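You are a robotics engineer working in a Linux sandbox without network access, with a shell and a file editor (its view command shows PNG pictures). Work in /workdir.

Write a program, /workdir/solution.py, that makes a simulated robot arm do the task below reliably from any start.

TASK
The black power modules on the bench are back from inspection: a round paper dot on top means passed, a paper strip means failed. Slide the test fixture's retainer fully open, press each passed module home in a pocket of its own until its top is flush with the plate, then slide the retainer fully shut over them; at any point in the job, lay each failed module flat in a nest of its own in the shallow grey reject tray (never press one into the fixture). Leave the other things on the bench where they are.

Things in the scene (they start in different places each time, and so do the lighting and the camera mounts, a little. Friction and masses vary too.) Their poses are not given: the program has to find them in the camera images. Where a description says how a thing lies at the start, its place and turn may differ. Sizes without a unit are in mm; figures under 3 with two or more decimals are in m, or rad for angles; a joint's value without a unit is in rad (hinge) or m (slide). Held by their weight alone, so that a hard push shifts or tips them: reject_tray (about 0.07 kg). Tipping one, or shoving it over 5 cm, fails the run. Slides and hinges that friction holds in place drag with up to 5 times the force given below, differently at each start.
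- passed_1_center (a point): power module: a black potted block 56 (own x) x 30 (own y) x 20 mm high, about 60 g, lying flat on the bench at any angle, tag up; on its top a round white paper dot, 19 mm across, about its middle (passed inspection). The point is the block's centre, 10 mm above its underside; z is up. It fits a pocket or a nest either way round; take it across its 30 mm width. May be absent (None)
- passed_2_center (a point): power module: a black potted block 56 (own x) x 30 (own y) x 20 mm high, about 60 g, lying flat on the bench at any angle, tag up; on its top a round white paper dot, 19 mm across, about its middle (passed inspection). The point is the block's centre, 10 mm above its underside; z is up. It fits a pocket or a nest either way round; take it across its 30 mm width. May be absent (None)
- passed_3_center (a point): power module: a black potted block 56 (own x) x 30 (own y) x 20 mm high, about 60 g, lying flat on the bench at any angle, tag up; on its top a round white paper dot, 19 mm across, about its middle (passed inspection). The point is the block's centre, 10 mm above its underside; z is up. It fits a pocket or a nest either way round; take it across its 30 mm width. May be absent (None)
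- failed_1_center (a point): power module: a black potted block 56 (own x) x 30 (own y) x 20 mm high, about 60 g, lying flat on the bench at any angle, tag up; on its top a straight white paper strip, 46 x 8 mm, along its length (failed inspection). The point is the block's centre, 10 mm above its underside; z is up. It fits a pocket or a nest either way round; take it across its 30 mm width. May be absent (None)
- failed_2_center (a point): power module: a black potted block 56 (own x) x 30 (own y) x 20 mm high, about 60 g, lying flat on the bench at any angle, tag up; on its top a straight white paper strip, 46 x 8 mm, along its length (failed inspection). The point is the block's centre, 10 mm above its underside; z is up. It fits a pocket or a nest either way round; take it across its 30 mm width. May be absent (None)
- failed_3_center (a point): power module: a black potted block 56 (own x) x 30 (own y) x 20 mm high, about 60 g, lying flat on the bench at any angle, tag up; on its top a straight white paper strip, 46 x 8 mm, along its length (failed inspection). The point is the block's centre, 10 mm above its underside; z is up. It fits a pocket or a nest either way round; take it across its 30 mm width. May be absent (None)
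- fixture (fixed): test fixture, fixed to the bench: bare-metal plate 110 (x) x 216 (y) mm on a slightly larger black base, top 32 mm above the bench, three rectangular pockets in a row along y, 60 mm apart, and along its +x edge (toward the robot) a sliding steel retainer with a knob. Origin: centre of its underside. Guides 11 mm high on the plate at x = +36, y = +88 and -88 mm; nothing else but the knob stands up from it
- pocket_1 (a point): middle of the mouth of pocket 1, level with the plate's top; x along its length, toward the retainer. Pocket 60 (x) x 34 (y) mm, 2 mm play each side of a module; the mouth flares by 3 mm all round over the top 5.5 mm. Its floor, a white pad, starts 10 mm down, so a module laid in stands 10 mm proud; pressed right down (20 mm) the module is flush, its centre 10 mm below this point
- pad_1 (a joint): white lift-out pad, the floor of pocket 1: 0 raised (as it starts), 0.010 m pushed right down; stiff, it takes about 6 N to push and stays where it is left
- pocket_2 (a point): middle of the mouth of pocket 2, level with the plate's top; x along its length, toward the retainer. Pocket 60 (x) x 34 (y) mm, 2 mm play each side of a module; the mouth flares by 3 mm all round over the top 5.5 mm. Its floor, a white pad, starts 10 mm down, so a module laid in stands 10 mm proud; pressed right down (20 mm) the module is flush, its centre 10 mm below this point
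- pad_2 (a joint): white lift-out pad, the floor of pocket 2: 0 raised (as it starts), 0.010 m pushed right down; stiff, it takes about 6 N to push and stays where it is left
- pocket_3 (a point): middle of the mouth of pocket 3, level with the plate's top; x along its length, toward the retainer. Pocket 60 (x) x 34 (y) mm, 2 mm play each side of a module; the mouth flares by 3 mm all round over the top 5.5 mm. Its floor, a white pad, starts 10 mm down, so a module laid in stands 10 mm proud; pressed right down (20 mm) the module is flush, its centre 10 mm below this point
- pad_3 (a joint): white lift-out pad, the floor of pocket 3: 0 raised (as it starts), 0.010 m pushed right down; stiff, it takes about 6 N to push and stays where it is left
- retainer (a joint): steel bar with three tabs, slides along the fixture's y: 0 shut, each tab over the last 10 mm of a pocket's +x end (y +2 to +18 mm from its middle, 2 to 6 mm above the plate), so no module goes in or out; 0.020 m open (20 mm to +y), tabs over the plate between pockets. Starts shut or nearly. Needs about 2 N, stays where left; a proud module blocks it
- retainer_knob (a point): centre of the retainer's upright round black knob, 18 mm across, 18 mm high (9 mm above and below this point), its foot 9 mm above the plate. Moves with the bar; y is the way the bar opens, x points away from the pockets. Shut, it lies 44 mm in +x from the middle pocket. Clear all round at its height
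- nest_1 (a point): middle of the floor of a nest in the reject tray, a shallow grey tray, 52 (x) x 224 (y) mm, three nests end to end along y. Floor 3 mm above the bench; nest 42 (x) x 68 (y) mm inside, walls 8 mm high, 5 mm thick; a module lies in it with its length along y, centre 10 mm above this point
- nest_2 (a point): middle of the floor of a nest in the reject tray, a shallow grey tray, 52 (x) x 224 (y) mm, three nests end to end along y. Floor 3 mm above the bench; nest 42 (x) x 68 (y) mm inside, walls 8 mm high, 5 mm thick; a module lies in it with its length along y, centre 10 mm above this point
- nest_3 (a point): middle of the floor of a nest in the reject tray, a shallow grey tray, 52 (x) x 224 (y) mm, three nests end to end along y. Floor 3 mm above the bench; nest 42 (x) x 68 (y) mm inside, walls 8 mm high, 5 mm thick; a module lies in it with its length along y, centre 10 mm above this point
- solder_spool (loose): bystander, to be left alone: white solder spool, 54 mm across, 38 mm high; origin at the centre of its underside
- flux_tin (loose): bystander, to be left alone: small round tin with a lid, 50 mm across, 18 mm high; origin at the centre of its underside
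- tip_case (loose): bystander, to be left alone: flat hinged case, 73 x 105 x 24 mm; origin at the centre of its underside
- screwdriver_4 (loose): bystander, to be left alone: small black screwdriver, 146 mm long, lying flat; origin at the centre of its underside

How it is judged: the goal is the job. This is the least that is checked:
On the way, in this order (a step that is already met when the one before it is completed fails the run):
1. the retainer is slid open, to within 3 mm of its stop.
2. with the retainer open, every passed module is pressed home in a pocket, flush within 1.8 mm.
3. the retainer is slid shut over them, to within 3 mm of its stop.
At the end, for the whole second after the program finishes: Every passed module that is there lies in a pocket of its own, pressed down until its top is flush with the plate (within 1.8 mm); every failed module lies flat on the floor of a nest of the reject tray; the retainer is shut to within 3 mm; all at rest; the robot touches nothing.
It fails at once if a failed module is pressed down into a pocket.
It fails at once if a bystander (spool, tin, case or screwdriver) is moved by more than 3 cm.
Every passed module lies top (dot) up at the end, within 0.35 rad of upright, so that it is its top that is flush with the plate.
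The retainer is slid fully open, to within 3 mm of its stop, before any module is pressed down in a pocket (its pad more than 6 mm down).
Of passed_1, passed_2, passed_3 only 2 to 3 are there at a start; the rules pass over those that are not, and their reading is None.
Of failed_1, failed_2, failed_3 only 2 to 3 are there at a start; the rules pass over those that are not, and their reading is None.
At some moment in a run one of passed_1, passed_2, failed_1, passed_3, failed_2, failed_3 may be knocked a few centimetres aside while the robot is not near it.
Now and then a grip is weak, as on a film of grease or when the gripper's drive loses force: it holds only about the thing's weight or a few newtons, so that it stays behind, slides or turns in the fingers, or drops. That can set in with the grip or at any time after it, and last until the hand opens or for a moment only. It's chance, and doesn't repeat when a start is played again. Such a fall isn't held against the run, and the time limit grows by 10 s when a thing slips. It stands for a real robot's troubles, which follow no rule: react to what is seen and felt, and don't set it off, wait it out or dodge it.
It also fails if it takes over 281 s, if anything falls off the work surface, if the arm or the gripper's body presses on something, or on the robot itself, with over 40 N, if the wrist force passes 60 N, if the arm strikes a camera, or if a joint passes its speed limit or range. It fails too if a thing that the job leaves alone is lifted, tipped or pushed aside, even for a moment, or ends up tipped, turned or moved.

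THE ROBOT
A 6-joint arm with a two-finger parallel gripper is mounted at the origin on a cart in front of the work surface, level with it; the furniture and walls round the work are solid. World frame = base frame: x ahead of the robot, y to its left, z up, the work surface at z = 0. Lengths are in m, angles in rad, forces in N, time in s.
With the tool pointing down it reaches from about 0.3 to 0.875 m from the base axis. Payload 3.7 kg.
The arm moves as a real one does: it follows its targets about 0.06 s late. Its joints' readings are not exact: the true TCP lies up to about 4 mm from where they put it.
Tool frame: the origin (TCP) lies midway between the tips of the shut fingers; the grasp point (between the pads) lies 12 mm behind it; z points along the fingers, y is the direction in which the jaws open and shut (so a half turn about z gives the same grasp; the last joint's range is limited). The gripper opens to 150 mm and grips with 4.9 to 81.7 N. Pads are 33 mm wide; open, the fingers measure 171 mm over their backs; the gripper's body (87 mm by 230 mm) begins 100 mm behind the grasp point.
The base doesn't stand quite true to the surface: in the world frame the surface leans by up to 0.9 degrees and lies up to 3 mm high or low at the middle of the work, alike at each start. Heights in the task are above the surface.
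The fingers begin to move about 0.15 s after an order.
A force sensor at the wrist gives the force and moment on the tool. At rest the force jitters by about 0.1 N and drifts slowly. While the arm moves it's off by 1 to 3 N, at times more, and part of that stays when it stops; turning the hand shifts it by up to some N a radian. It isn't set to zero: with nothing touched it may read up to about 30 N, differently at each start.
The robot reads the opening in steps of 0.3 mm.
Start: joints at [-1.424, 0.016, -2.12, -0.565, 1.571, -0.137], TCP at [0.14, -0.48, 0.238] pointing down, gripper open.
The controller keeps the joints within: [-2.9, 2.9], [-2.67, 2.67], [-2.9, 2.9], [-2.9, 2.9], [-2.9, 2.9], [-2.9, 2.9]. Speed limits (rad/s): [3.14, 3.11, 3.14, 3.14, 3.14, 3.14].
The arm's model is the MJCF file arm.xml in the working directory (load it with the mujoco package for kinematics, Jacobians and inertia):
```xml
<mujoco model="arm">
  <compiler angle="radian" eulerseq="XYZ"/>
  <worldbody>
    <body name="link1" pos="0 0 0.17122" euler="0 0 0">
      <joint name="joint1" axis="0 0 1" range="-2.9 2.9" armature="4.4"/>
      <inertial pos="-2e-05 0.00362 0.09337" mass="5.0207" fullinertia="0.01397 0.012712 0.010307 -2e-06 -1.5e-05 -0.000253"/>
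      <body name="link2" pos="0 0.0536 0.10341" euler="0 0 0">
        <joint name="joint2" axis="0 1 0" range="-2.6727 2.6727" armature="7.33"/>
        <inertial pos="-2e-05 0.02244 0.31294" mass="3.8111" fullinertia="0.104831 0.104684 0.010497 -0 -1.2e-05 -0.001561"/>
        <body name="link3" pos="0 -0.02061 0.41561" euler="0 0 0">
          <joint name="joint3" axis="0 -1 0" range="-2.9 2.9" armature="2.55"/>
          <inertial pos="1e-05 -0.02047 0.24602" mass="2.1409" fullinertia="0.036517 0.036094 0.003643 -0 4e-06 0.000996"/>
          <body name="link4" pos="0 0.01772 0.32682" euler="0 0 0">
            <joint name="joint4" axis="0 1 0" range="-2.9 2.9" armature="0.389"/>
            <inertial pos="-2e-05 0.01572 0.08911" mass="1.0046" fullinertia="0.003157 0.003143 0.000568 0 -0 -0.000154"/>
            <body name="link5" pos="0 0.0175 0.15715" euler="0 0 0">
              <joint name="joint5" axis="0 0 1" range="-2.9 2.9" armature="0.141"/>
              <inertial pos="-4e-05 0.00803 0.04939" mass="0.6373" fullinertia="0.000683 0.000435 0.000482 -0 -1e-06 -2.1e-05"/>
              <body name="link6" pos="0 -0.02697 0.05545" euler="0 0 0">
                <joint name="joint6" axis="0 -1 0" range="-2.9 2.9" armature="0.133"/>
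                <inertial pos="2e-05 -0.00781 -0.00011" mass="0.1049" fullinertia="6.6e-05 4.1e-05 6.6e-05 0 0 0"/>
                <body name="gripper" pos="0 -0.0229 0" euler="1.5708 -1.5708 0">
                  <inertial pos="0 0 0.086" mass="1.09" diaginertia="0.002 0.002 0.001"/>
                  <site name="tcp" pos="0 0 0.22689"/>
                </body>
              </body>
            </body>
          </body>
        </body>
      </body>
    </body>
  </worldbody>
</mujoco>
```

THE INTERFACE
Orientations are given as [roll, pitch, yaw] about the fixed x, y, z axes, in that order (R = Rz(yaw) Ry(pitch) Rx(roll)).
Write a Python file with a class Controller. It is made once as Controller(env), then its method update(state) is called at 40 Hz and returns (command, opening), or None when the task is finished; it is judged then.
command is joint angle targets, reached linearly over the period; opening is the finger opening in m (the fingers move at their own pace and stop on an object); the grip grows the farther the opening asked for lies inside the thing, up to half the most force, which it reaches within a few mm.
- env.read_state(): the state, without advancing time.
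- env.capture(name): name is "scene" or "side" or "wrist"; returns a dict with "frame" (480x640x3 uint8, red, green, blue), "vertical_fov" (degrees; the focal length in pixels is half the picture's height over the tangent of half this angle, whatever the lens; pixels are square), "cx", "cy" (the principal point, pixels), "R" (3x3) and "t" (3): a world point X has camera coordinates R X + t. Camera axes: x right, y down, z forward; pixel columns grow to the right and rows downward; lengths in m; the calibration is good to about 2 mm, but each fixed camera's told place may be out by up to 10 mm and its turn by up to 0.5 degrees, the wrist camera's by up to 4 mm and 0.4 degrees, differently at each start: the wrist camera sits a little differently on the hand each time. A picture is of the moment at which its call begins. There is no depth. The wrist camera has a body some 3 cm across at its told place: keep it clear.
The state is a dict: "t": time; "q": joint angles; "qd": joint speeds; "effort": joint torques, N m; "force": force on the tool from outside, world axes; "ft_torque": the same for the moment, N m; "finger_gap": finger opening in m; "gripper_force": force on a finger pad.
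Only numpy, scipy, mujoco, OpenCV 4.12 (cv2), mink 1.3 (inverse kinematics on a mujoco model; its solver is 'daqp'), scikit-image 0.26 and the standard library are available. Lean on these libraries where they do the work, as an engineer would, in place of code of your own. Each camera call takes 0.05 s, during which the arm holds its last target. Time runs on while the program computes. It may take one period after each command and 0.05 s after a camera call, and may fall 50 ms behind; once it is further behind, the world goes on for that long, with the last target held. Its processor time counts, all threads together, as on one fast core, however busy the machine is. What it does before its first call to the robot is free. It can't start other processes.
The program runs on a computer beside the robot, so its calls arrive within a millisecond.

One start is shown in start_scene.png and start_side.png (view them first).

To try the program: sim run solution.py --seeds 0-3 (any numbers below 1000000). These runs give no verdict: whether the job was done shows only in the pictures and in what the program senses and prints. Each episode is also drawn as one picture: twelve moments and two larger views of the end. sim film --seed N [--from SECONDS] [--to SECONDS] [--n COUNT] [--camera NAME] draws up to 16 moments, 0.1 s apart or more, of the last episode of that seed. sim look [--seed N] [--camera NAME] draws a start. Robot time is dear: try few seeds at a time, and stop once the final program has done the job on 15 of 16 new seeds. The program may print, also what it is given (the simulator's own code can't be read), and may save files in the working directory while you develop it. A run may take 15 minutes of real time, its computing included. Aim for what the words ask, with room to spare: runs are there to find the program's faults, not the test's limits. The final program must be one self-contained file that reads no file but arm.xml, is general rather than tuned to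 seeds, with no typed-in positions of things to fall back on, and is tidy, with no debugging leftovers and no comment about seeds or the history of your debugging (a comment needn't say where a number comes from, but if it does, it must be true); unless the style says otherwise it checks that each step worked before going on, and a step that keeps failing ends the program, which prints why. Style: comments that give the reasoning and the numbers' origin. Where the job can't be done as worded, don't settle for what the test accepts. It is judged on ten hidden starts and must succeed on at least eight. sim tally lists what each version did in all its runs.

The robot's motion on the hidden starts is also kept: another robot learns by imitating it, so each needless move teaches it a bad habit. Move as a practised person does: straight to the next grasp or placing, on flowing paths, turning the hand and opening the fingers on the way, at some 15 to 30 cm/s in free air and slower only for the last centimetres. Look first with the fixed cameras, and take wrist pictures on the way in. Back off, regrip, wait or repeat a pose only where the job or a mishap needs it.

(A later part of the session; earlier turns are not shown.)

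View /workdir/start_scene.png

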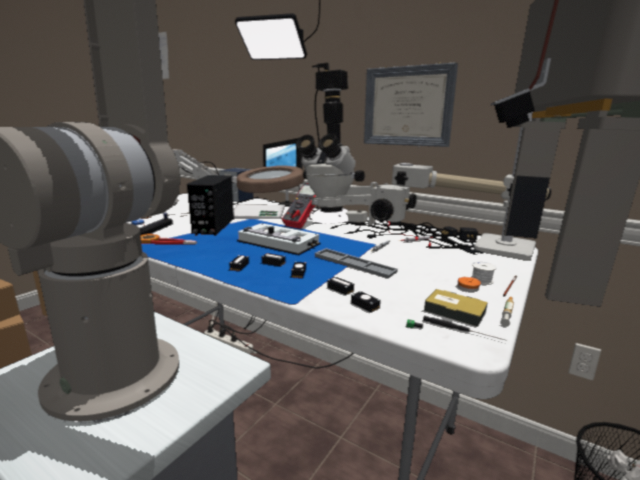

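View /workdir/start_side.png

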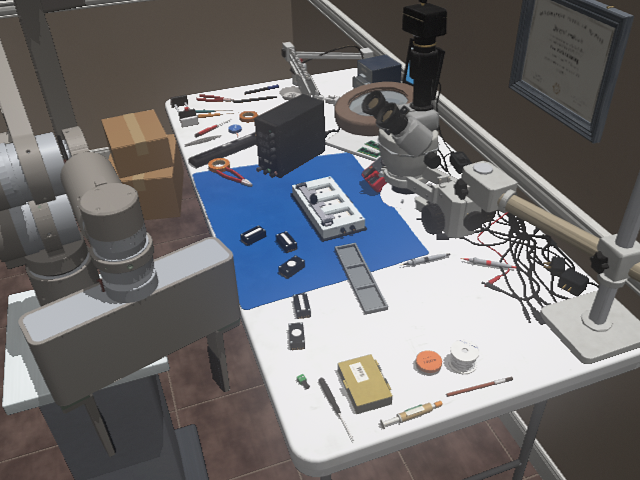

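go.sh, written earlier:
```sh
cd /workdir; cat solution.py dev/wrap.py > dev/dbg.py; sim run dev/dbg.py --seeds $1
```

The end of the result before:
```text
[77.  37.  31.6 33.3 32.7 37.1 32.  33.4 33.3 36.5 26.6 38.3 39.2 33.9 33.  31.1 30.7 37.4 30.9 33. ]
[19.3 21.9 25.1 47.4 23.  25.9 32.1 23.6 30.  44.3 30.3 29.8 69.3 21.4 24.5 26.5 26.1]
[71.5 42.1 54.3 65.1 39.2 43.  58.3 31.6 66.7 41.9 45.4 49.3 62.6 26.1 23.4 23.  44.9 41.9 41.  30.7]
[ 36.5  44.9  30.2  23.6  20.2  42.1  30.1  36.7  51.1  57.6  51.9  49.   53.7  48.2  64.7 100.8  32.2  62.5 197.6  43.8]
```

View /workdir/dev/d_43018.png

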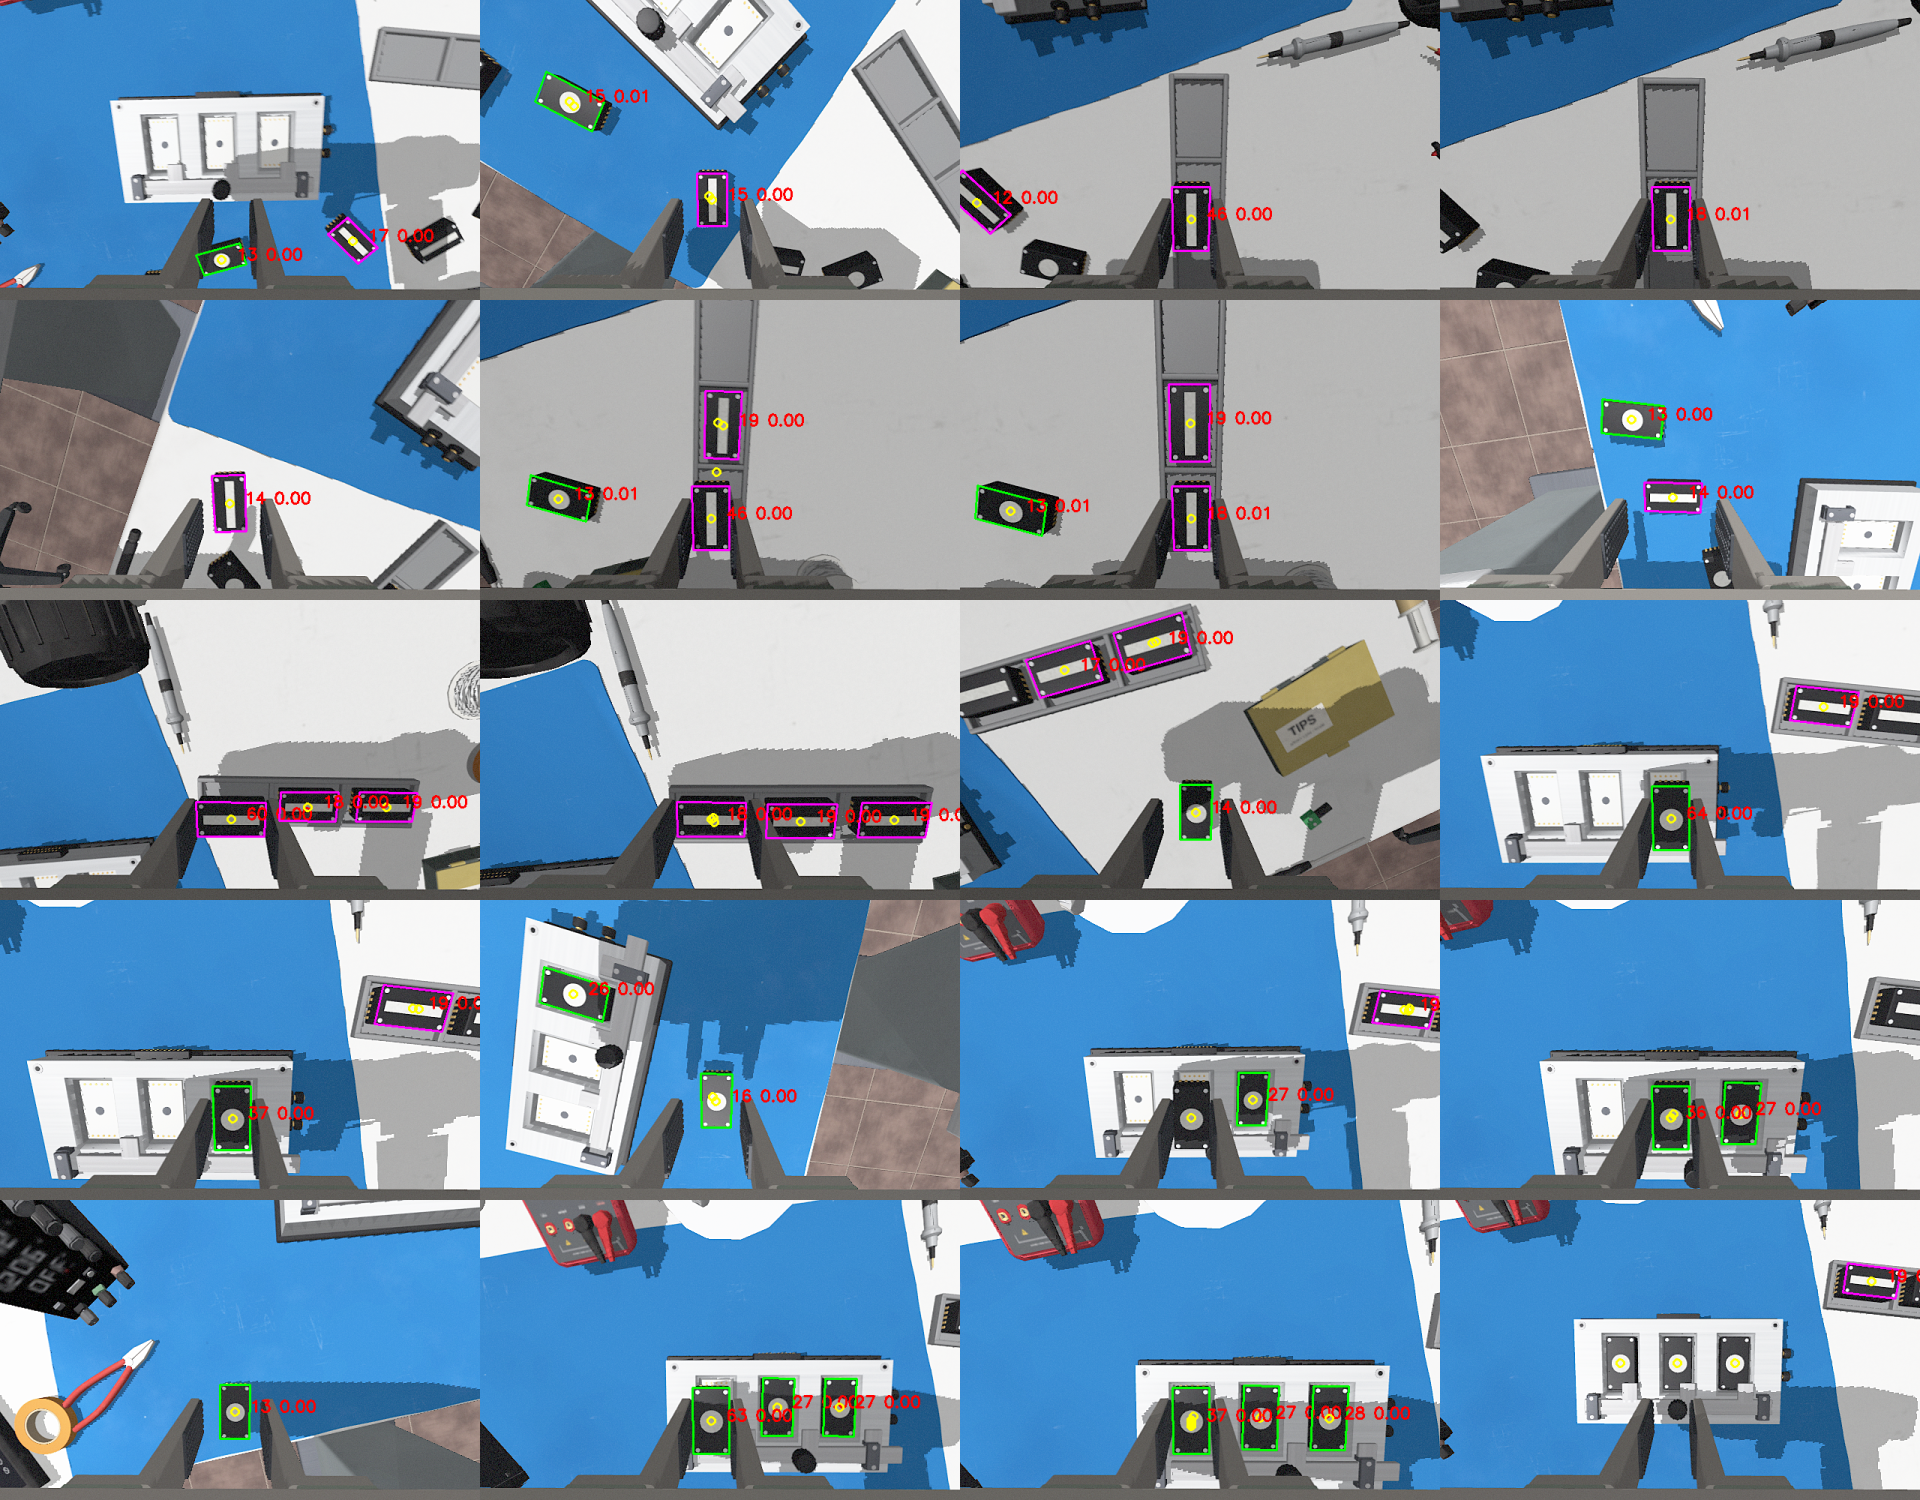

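```bash
cd /workdir; bash dev/go.sh 5-12 | grep -v -e 'printed:' -e drawn | cut -c1-190
```

```text
seed 5: ran (28.32 s, 0.14 s of it while the program computed)
  peaks (forces smoothed over 0.04 s; joint_speed as a share of its limit): {'wrist_N': 22.88, 'joint_speed': 0.57}
     2.24 find_fixture_close_up True [ 568.  -147.6   -3. ] 3.043 side [-0.  -9.6 -3. ] mount [-4.1 -1.5 -0.7] tray [595.  209.4  -3. ]
     4.39 drive_home True err -0.3 F 14.3
     4.49 choose Fc[492.4   9.8  15.9] y0.21 t0.00 ends 0 lean 0.00 ahead 0 open 48 yaws 0.21 1.32 slot 0 (4 loose)
     8.27 choose Fc[410.4 201.   13.8] y1.31 t0.01 ends 1 lean 0.00 ahead 0 open 74 yaws 2.89 2.87 slot 1 (3 loose)
    12.34 choose Pc[461.8  97.6  14.8] y-0.19 t0.00 ends 0 lean 0.00 ahead 0 open 48 yaws -0.19 -0.10 slot 0 (2 loose)
    18.84 drive_home True err 0.2 F 21.4
    18.84 choose P[ 441.4 -165.4   15.9] y-0.34 t0.00 ends 0 lean 0.00 ahead 0 open 48 yaws -0.34 -0.10 slot 2 (1 loose)
    24.02 drive_home True err -1.1 F 14.9
    26.39 drive_home True err -0.1 F 14.5
    26.92 END 15945 {True: {0, 2}, False: {0, 1}} []
seed 6: ran (31.37 s, 0.07 s of it while the program computed)
  peaks (forces smoothed over 0.04 s; joint_speed as a share of its limit): {'wrist_N': 23.85, 'joint_speed': 0.72}
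     3.27 find_fixture_close_up True [643.9 187.8  -5.4] 3.083 side [-11.1 -10.2  -5.4] mount [-0.9 -1.7  3.8] tray [634.9 -97.2  -5.4]
     5.42 drive_home True err 0.7 F 12.6
     5.52 choose F[474.2 105.   14.6] y0.46 t0.00 ends 1 lean 0.00 ahead 0 open 74 yaws -1.11 -0.10 slot 1 (4 loose)
     9.52 choose F[ 402.2 -197.3   15.5] y-0.08 t0.00 ends 1 lean 0.00 ahead 0 open 74 yaws -1.65 -0.10 slot 0 (3 loose)
    13.79 choose P[448.4 189.6  14.6] y-1.54 t0.00 ends 0 lean -0.17 ahead -3 open 48 yaws 1.60 3.08 slot 0 (2 loose)
    18.72 module_near NONE
    20.67 drive_home True err 0.8 F 21.7
    20.67 choose Pc[492.2 318.8  13.5] y0.63 t0.00 ends 0 lean 0.45 ahead 9 open 48 yaws 0.63 -0.06 slot 1 (1 loose)
    27.02 drive_home True err 0.2 F 19.6
    29.44 drive_home True err -0.1 F 12.8
    29.97 END 18245 {True: {0, 1}, False: {0, 1}} []
seed 7: ran (35.03 s, 0.3 s of it while the program computed)
  peaks (forces smoothed over 0.04 s; joint_speed as a share of its limit): {'wrist_N': 24.99, 'joint_speed': 0.63}
     2.33 find_fixture_close_up True [531.  -97.9  -4. ] 3.026 side [ 5.  -7.9 -4. ] mount [-0.8  0.4  1.9] tray [570.  169.1  -4. ]
     4.68 drive_home True err 0.1 F 17.4
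     4.78 choose F[ 403.4 -120.    16. ] y-1.44 t0.00 ends 0 lean 0.00 ahead 0 open 48 yaws -1.44 -1.37 slot 1 (5 loose)
     8.58 module_near NONE
     9.46 choose F[381.3 203.3  16. ] y0.54 t0.00 ends 0 lean 0.00 ahead 0 open 48 yaws 0.54 1.75 slot 2 (4 loose)
    13.66 choose Fc[420.7 -16.   16. ] y-1.01 t0.02 ends 1 lean 0.17 ahead 3 open 74 yaws 0.56 0.18 slot 0 (3 loose)
    18.13 choose Pc[442.9  93.9  14.7] y-0.92 t0.00 ends 0 lean 0.00 ahead 0 open 48 yaws -0.92 -0.12 slot 0 (2 loose)
    22.06 module_near NONE
    23.41 drive_home True err -0.1 F 24.0
    23.41 choose Pc[383.1 327.   12.3] y-1.55 t0.01 ends 0 lean 0.00 ahead 0 open 48 yaws -1.55 -0.12 slot 1 (1 loose)
    30.48 drive_home True err -0.6 F 19.9
    33.01 drive_home True err 0.2 F 17.2
    33.53 END 75812 {True: {0, 1}, False: {0, 1, 2}} []
seed 8: ran (39.58 s, 0.33 s of it while the program computed)
  peaks (forces smoothed over 0.04 s; joint_speed as a share of its limit): {'wrist_N': 27.56, 'joint_speed': 0.71}
     3.23 find_fixture_close_up True [608.1 205.8  -6.2] -3.038 side [ 1.1 19.8 -6.2] mount [-0.4  0.7  1.7] tray [ 590.1 -145.2   -6.2]
     5.50 drive_home True err 0.6 F 15.4
     5.60 choose F[ 445.3 -152.7   13.8] y-1.40 t0.00 ends 0 lean 0.00 ahead 0 open 48 yaws -1.40 -1.67 slot 1 (5 loose)
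    10.18 choose Fc[ 464.8 -252.    16.7] y1.20 t0.00 ends 0 lean 0.00 ahead 0 open 48 yaws -1.94 -1.66 slot 0 (4 loose)
    13.75 choose Pc[467.3 -23.1  17.3] y-1.40 t0.01 ends 0 lean 0.00 ahead 0 open 48 yaws -1.40 0.10 slot 0 (3 loose)
    20.18 drive_home True err -0.1 F 28.0
    20.18 choose P[480.7 224.7  13.8] y-0.74 t0.00 ends 0 lean 0.33 ahead 6 open 48 yaws -0.74 0.10 slot 1 (2 loose)
    25.30 drive_home True err -0.3 F 21.4
    25.30 choose Pc[466.1 334.6  11.9] y-0.63 t0.01 ends 1 lean 0.00 ahead 0 open 74 yaws 0.94 1.57 slot [470.  250.   13.6] (1 loose)
    29.18 choose Pc[470.6 250.6  14.1] y-0.00 t0.00 ends 0 lean 0.33 ahead 6 open 48 yaws -0.00 0.10 slot 2 (1 loose)
    35.02 drive_home True err -0.2 F 20.5
    37.58 drive_home True err -0.2 F 14.7
    38.10 END 91920 {True: {0, 1, 2}, False: {0, 1}} []
seed 9: ran (33.09 s, 0.12 s of it while the program computed)
  peaks (forces smoothed over 0.04 s; joint_speed as a share of its limit): {'wrist_N': 28.42, 'joint_speed': 0.71}
     2.27 find_fixture_close_up True [ 612.3 -159.1   -2.7] -3.038 side [ 8.3 -6.1 -2.7] mount [-1.4 -2.2  1.9] tray [549.3 119.9  -2.7]
     4.29 drive_home True err 0.6 F 12.4
     4.39 choose F[ 439.8 -187.8   17.3] y-0.56 t0.00 ends 0 lean 0.00 ahead 0 open 48 yaws -0.56 -1.32 slot 0 (5 loose)
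     7.79 module_near NONE
     8.27 push True short 5.8 F [-10.5   1.9  31.1]
     8.44 module_near NONE
     8.92 push True short 5.8 F [-9.2  1.4 34.1]
     9.57 push True short 5.9 F [-9.1  1.2 37.4]
     9.77 module_near [1.6 1.5 3.6] 0.01
     9.77 choose Fc[450.4  12.2  14.8] y0.05 t0.01 ends 0 lean 0.00 ahead 0 open 48 yaws 0.05 -1.32 slot 1 (4 loose)
    13.72 choose Fc[466.3 124.1  14.9] y1.14 t0.01 ends 0 lean 0.00 ahead 0 open 48 yaws -2.00 -1.34 slot 2 (3 loose)
    16.97 choose P[456.3 278.6  17.3] y-1.54 t0.00 ends 0 lean 0.00 ahead 0 open 48 yaws -1.54 -3.04 slot 0 (2 loose)
    20.57 module_near NONE
    21.59 module_near NONE
    22.97 drive_home True err -1.0 F 22.7
    22.97 choose Pc[ 455.3 -123.8   15.5] y-0.42 t0.00 ends 0 lean 0.00 ahead 0 open 48 yaws -0.42 0.10 slot 1 (1 loose)
    29.04 drive_home True err -1.2 F 29.1
    31.17 drive_home True err 0.2 F 13.7
    31.69 END 67450 {True: {0, 1}, False: {0, 1, 2}} []
seed 10: ran (29.64 s, 0.24 s of it while the program computed)
  peaks (forces smoothed over 0.04 s; joint_speed as a share of its limit): {'wrist_N': 26.44, 'joint_speed': 0.66}
     3.29 find_fixture_close_up True [594.3 178.7  -5.5] 2.992 side [ -0.7 -19.3  -5.5] mount [ 1.1  2.  -1.1] tray [ 567.3 -112.3   -5.5]
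     5.59 drive_home True err 0.5 F 17.3
     5.69 choose F[388.9 265.9  14.5] y-0.69 t0.00 ends 0 lean 0.00 ahead 0 open 48 yaws -0.69 -1.37 slot 2 (4 loose)
    10.19 choose F[ 473.1 -131.1   15.5] y-0.72 t0.00 ends 0 lean 0.00 ahead 0 open 48 yaws -0.72 -1.38 slot 1 (3 loose)
    13.57 choose Pc[458.4  -3.5  15.3] y-0.06 t0.00 ends 0 lean 0.17 ahead 3 open 48 yaws -0.06 -0.15 slot 2 (2 loose)
    19.04 drive_home True err -0.0 F 20.0
    19.04 choose Pc[422.8 114.2  13. ] y-1.22 t0.00 ends 0 lean 0.00 ahead 0 open 48 yaws 1.92 2.99 slot 1 (1 loose)
    24.97 drive_home True err -0.6 F 22.4
    27.67 drive_home True err 0.6 F 18.5
    28.19 END 42958 {True: {1, 2}, False: {1, 2}} []
seed 11: ran (35.98 s, 0.17 s of it while the program computed)
  peaks (forces smoothed over 0.04 s; joint_speed as a share of its limit): {'wrist_N': 40.83, 'joint_speed': 0.53}
     3.30 find_fixture_close_up True [597.6 192.4  -7.4] 2.944 side [ -3.4 -11.6  -7.4] mount [ 1.7 -1.9 -0.7] tray [ 585.6 -152.6   -7.4]
     5.35 push True short 6.1 F [ 6.5  9.6 -5.2]
     5.35 drive_home True err 1.9 F 10.7
     5.45 choose F[463.8  79.6  12.6] y-1.53 t0.00 ends 0 lean 0.00 ahead 0 open 48 yaws -1.53 -1.77 slot 2 (5 loose)
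     9.45 choose F[ 465.1 -165.4   14.6] y1.08 t0.00 ends 0 lean 0.00 ahead 0 open 48 yaws -2.06 -1.81 slot 0 (4 loose)
    12.15 module_near [-0.1 -0.2  3.1] 0.01
    12.15 as_seen d lean 0.01 ahead -0.1 depth 3.1 aside 0.1
    13.03 choose Pc[ 414.3 -234.3    8.9] y0.60 t0.00 ends 0 lean 0.17 ahead 3 open 48 yaws -2.54 -0.20 slot 2 (3 loose)
    19.18 drive_home True err -0.7 F 21.9
    19.18 choose P[469.5 245.4  12.6] y0.70 t0.00 ends 0 lean 0.17 ahead 3 open 48 yaws 0.70 -0.19 slot 1 (2 loose)
    24.80 drive_home True err -1.2 F 15.0
    24.80 choose Pc[481.   -2.   15.2] y-0.47 t0.00 ends 0 lean 0.17 ahead 3 open 48 yaws -0.47 -0.20 slot 0 (1 loose)
    26.23 put_one_away MISHAP
    26.23 choose Pc[532.   12.2  15.8] y-0.47 t0.00 ends 0 lean 0.17 ahead 3 open 48 yaws -0.47 -0.20 slot 0 (1 loose)
    31.73 drive_home True err -0.8 F 21.1
    34.05 push True short 8.2 F [ -4.8 -10.1   4.8]
    34.05 drive_home True err -0.2 F 10.9
    34.58 END 40503 {True: {0, 1, 2}, False: {0, 2}} []
seed 12: ran (32.08 s, 0.08 s of it while the program computed)
  peaks (forces smoothed over 0.04 s; joint_speed as a share of its limit): {'wrist_N': 19.19, 'joint_speed': 0.71}
     2.23 find_fixture_close_up True [ 589.9 -143.7   -2.8] 3.001 side [ 6.9 -8.7 -2.8] mount [-2.4  0.   3.4] tray [538.9 174.3  -2.8]
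     4.46 drive_home True err 0.3 F 14.2
     4.56 choose F[435.3  11.8  17.2] y0.98 t0.00 ends 0 lean 0.00 ahead 0 open 48 yaws 0.98 1.37 slot 0 (5 loose)
     8.26 choose Fc[405.  138.8  15.6] y0.52 t0.00 ends 0 lean 0.00 ahead 0 open 48 yaws 0.52 1.32 slot 1 (4 loose)
    11.78 choose Fc[464.8 226.8  14.5] y-0.25 t0.00 ends 0 lean 0.00 ahead 0 open 48 yaws 2.89 1.33 slot 2 (3 loose)
    15.96 choose P[396.8 323.4  15.9] y-0.04 t0.00 ends 0 lean 0.00 ahead 0 open 48 yaws -0.04 -0.14 slot 0 (2 loose)
    22.36 drive_home True err -0.6 F 16.9
    22.36 choose Pc[ 459.5 -213.5   14.9] y-1.23 t0.00 ends 0 lean 0.00 ahead 0 open 48 yaws -1.23 -0.14 slot 1 (1 loose)
    27.81 drive_home True err -0.6 F 17.9
    30.16 drive_home True err -0.1 F 14.5
    30.68 END 51792 {True: {0, 1}, False: {0, 1, 2}} []
8 run
```

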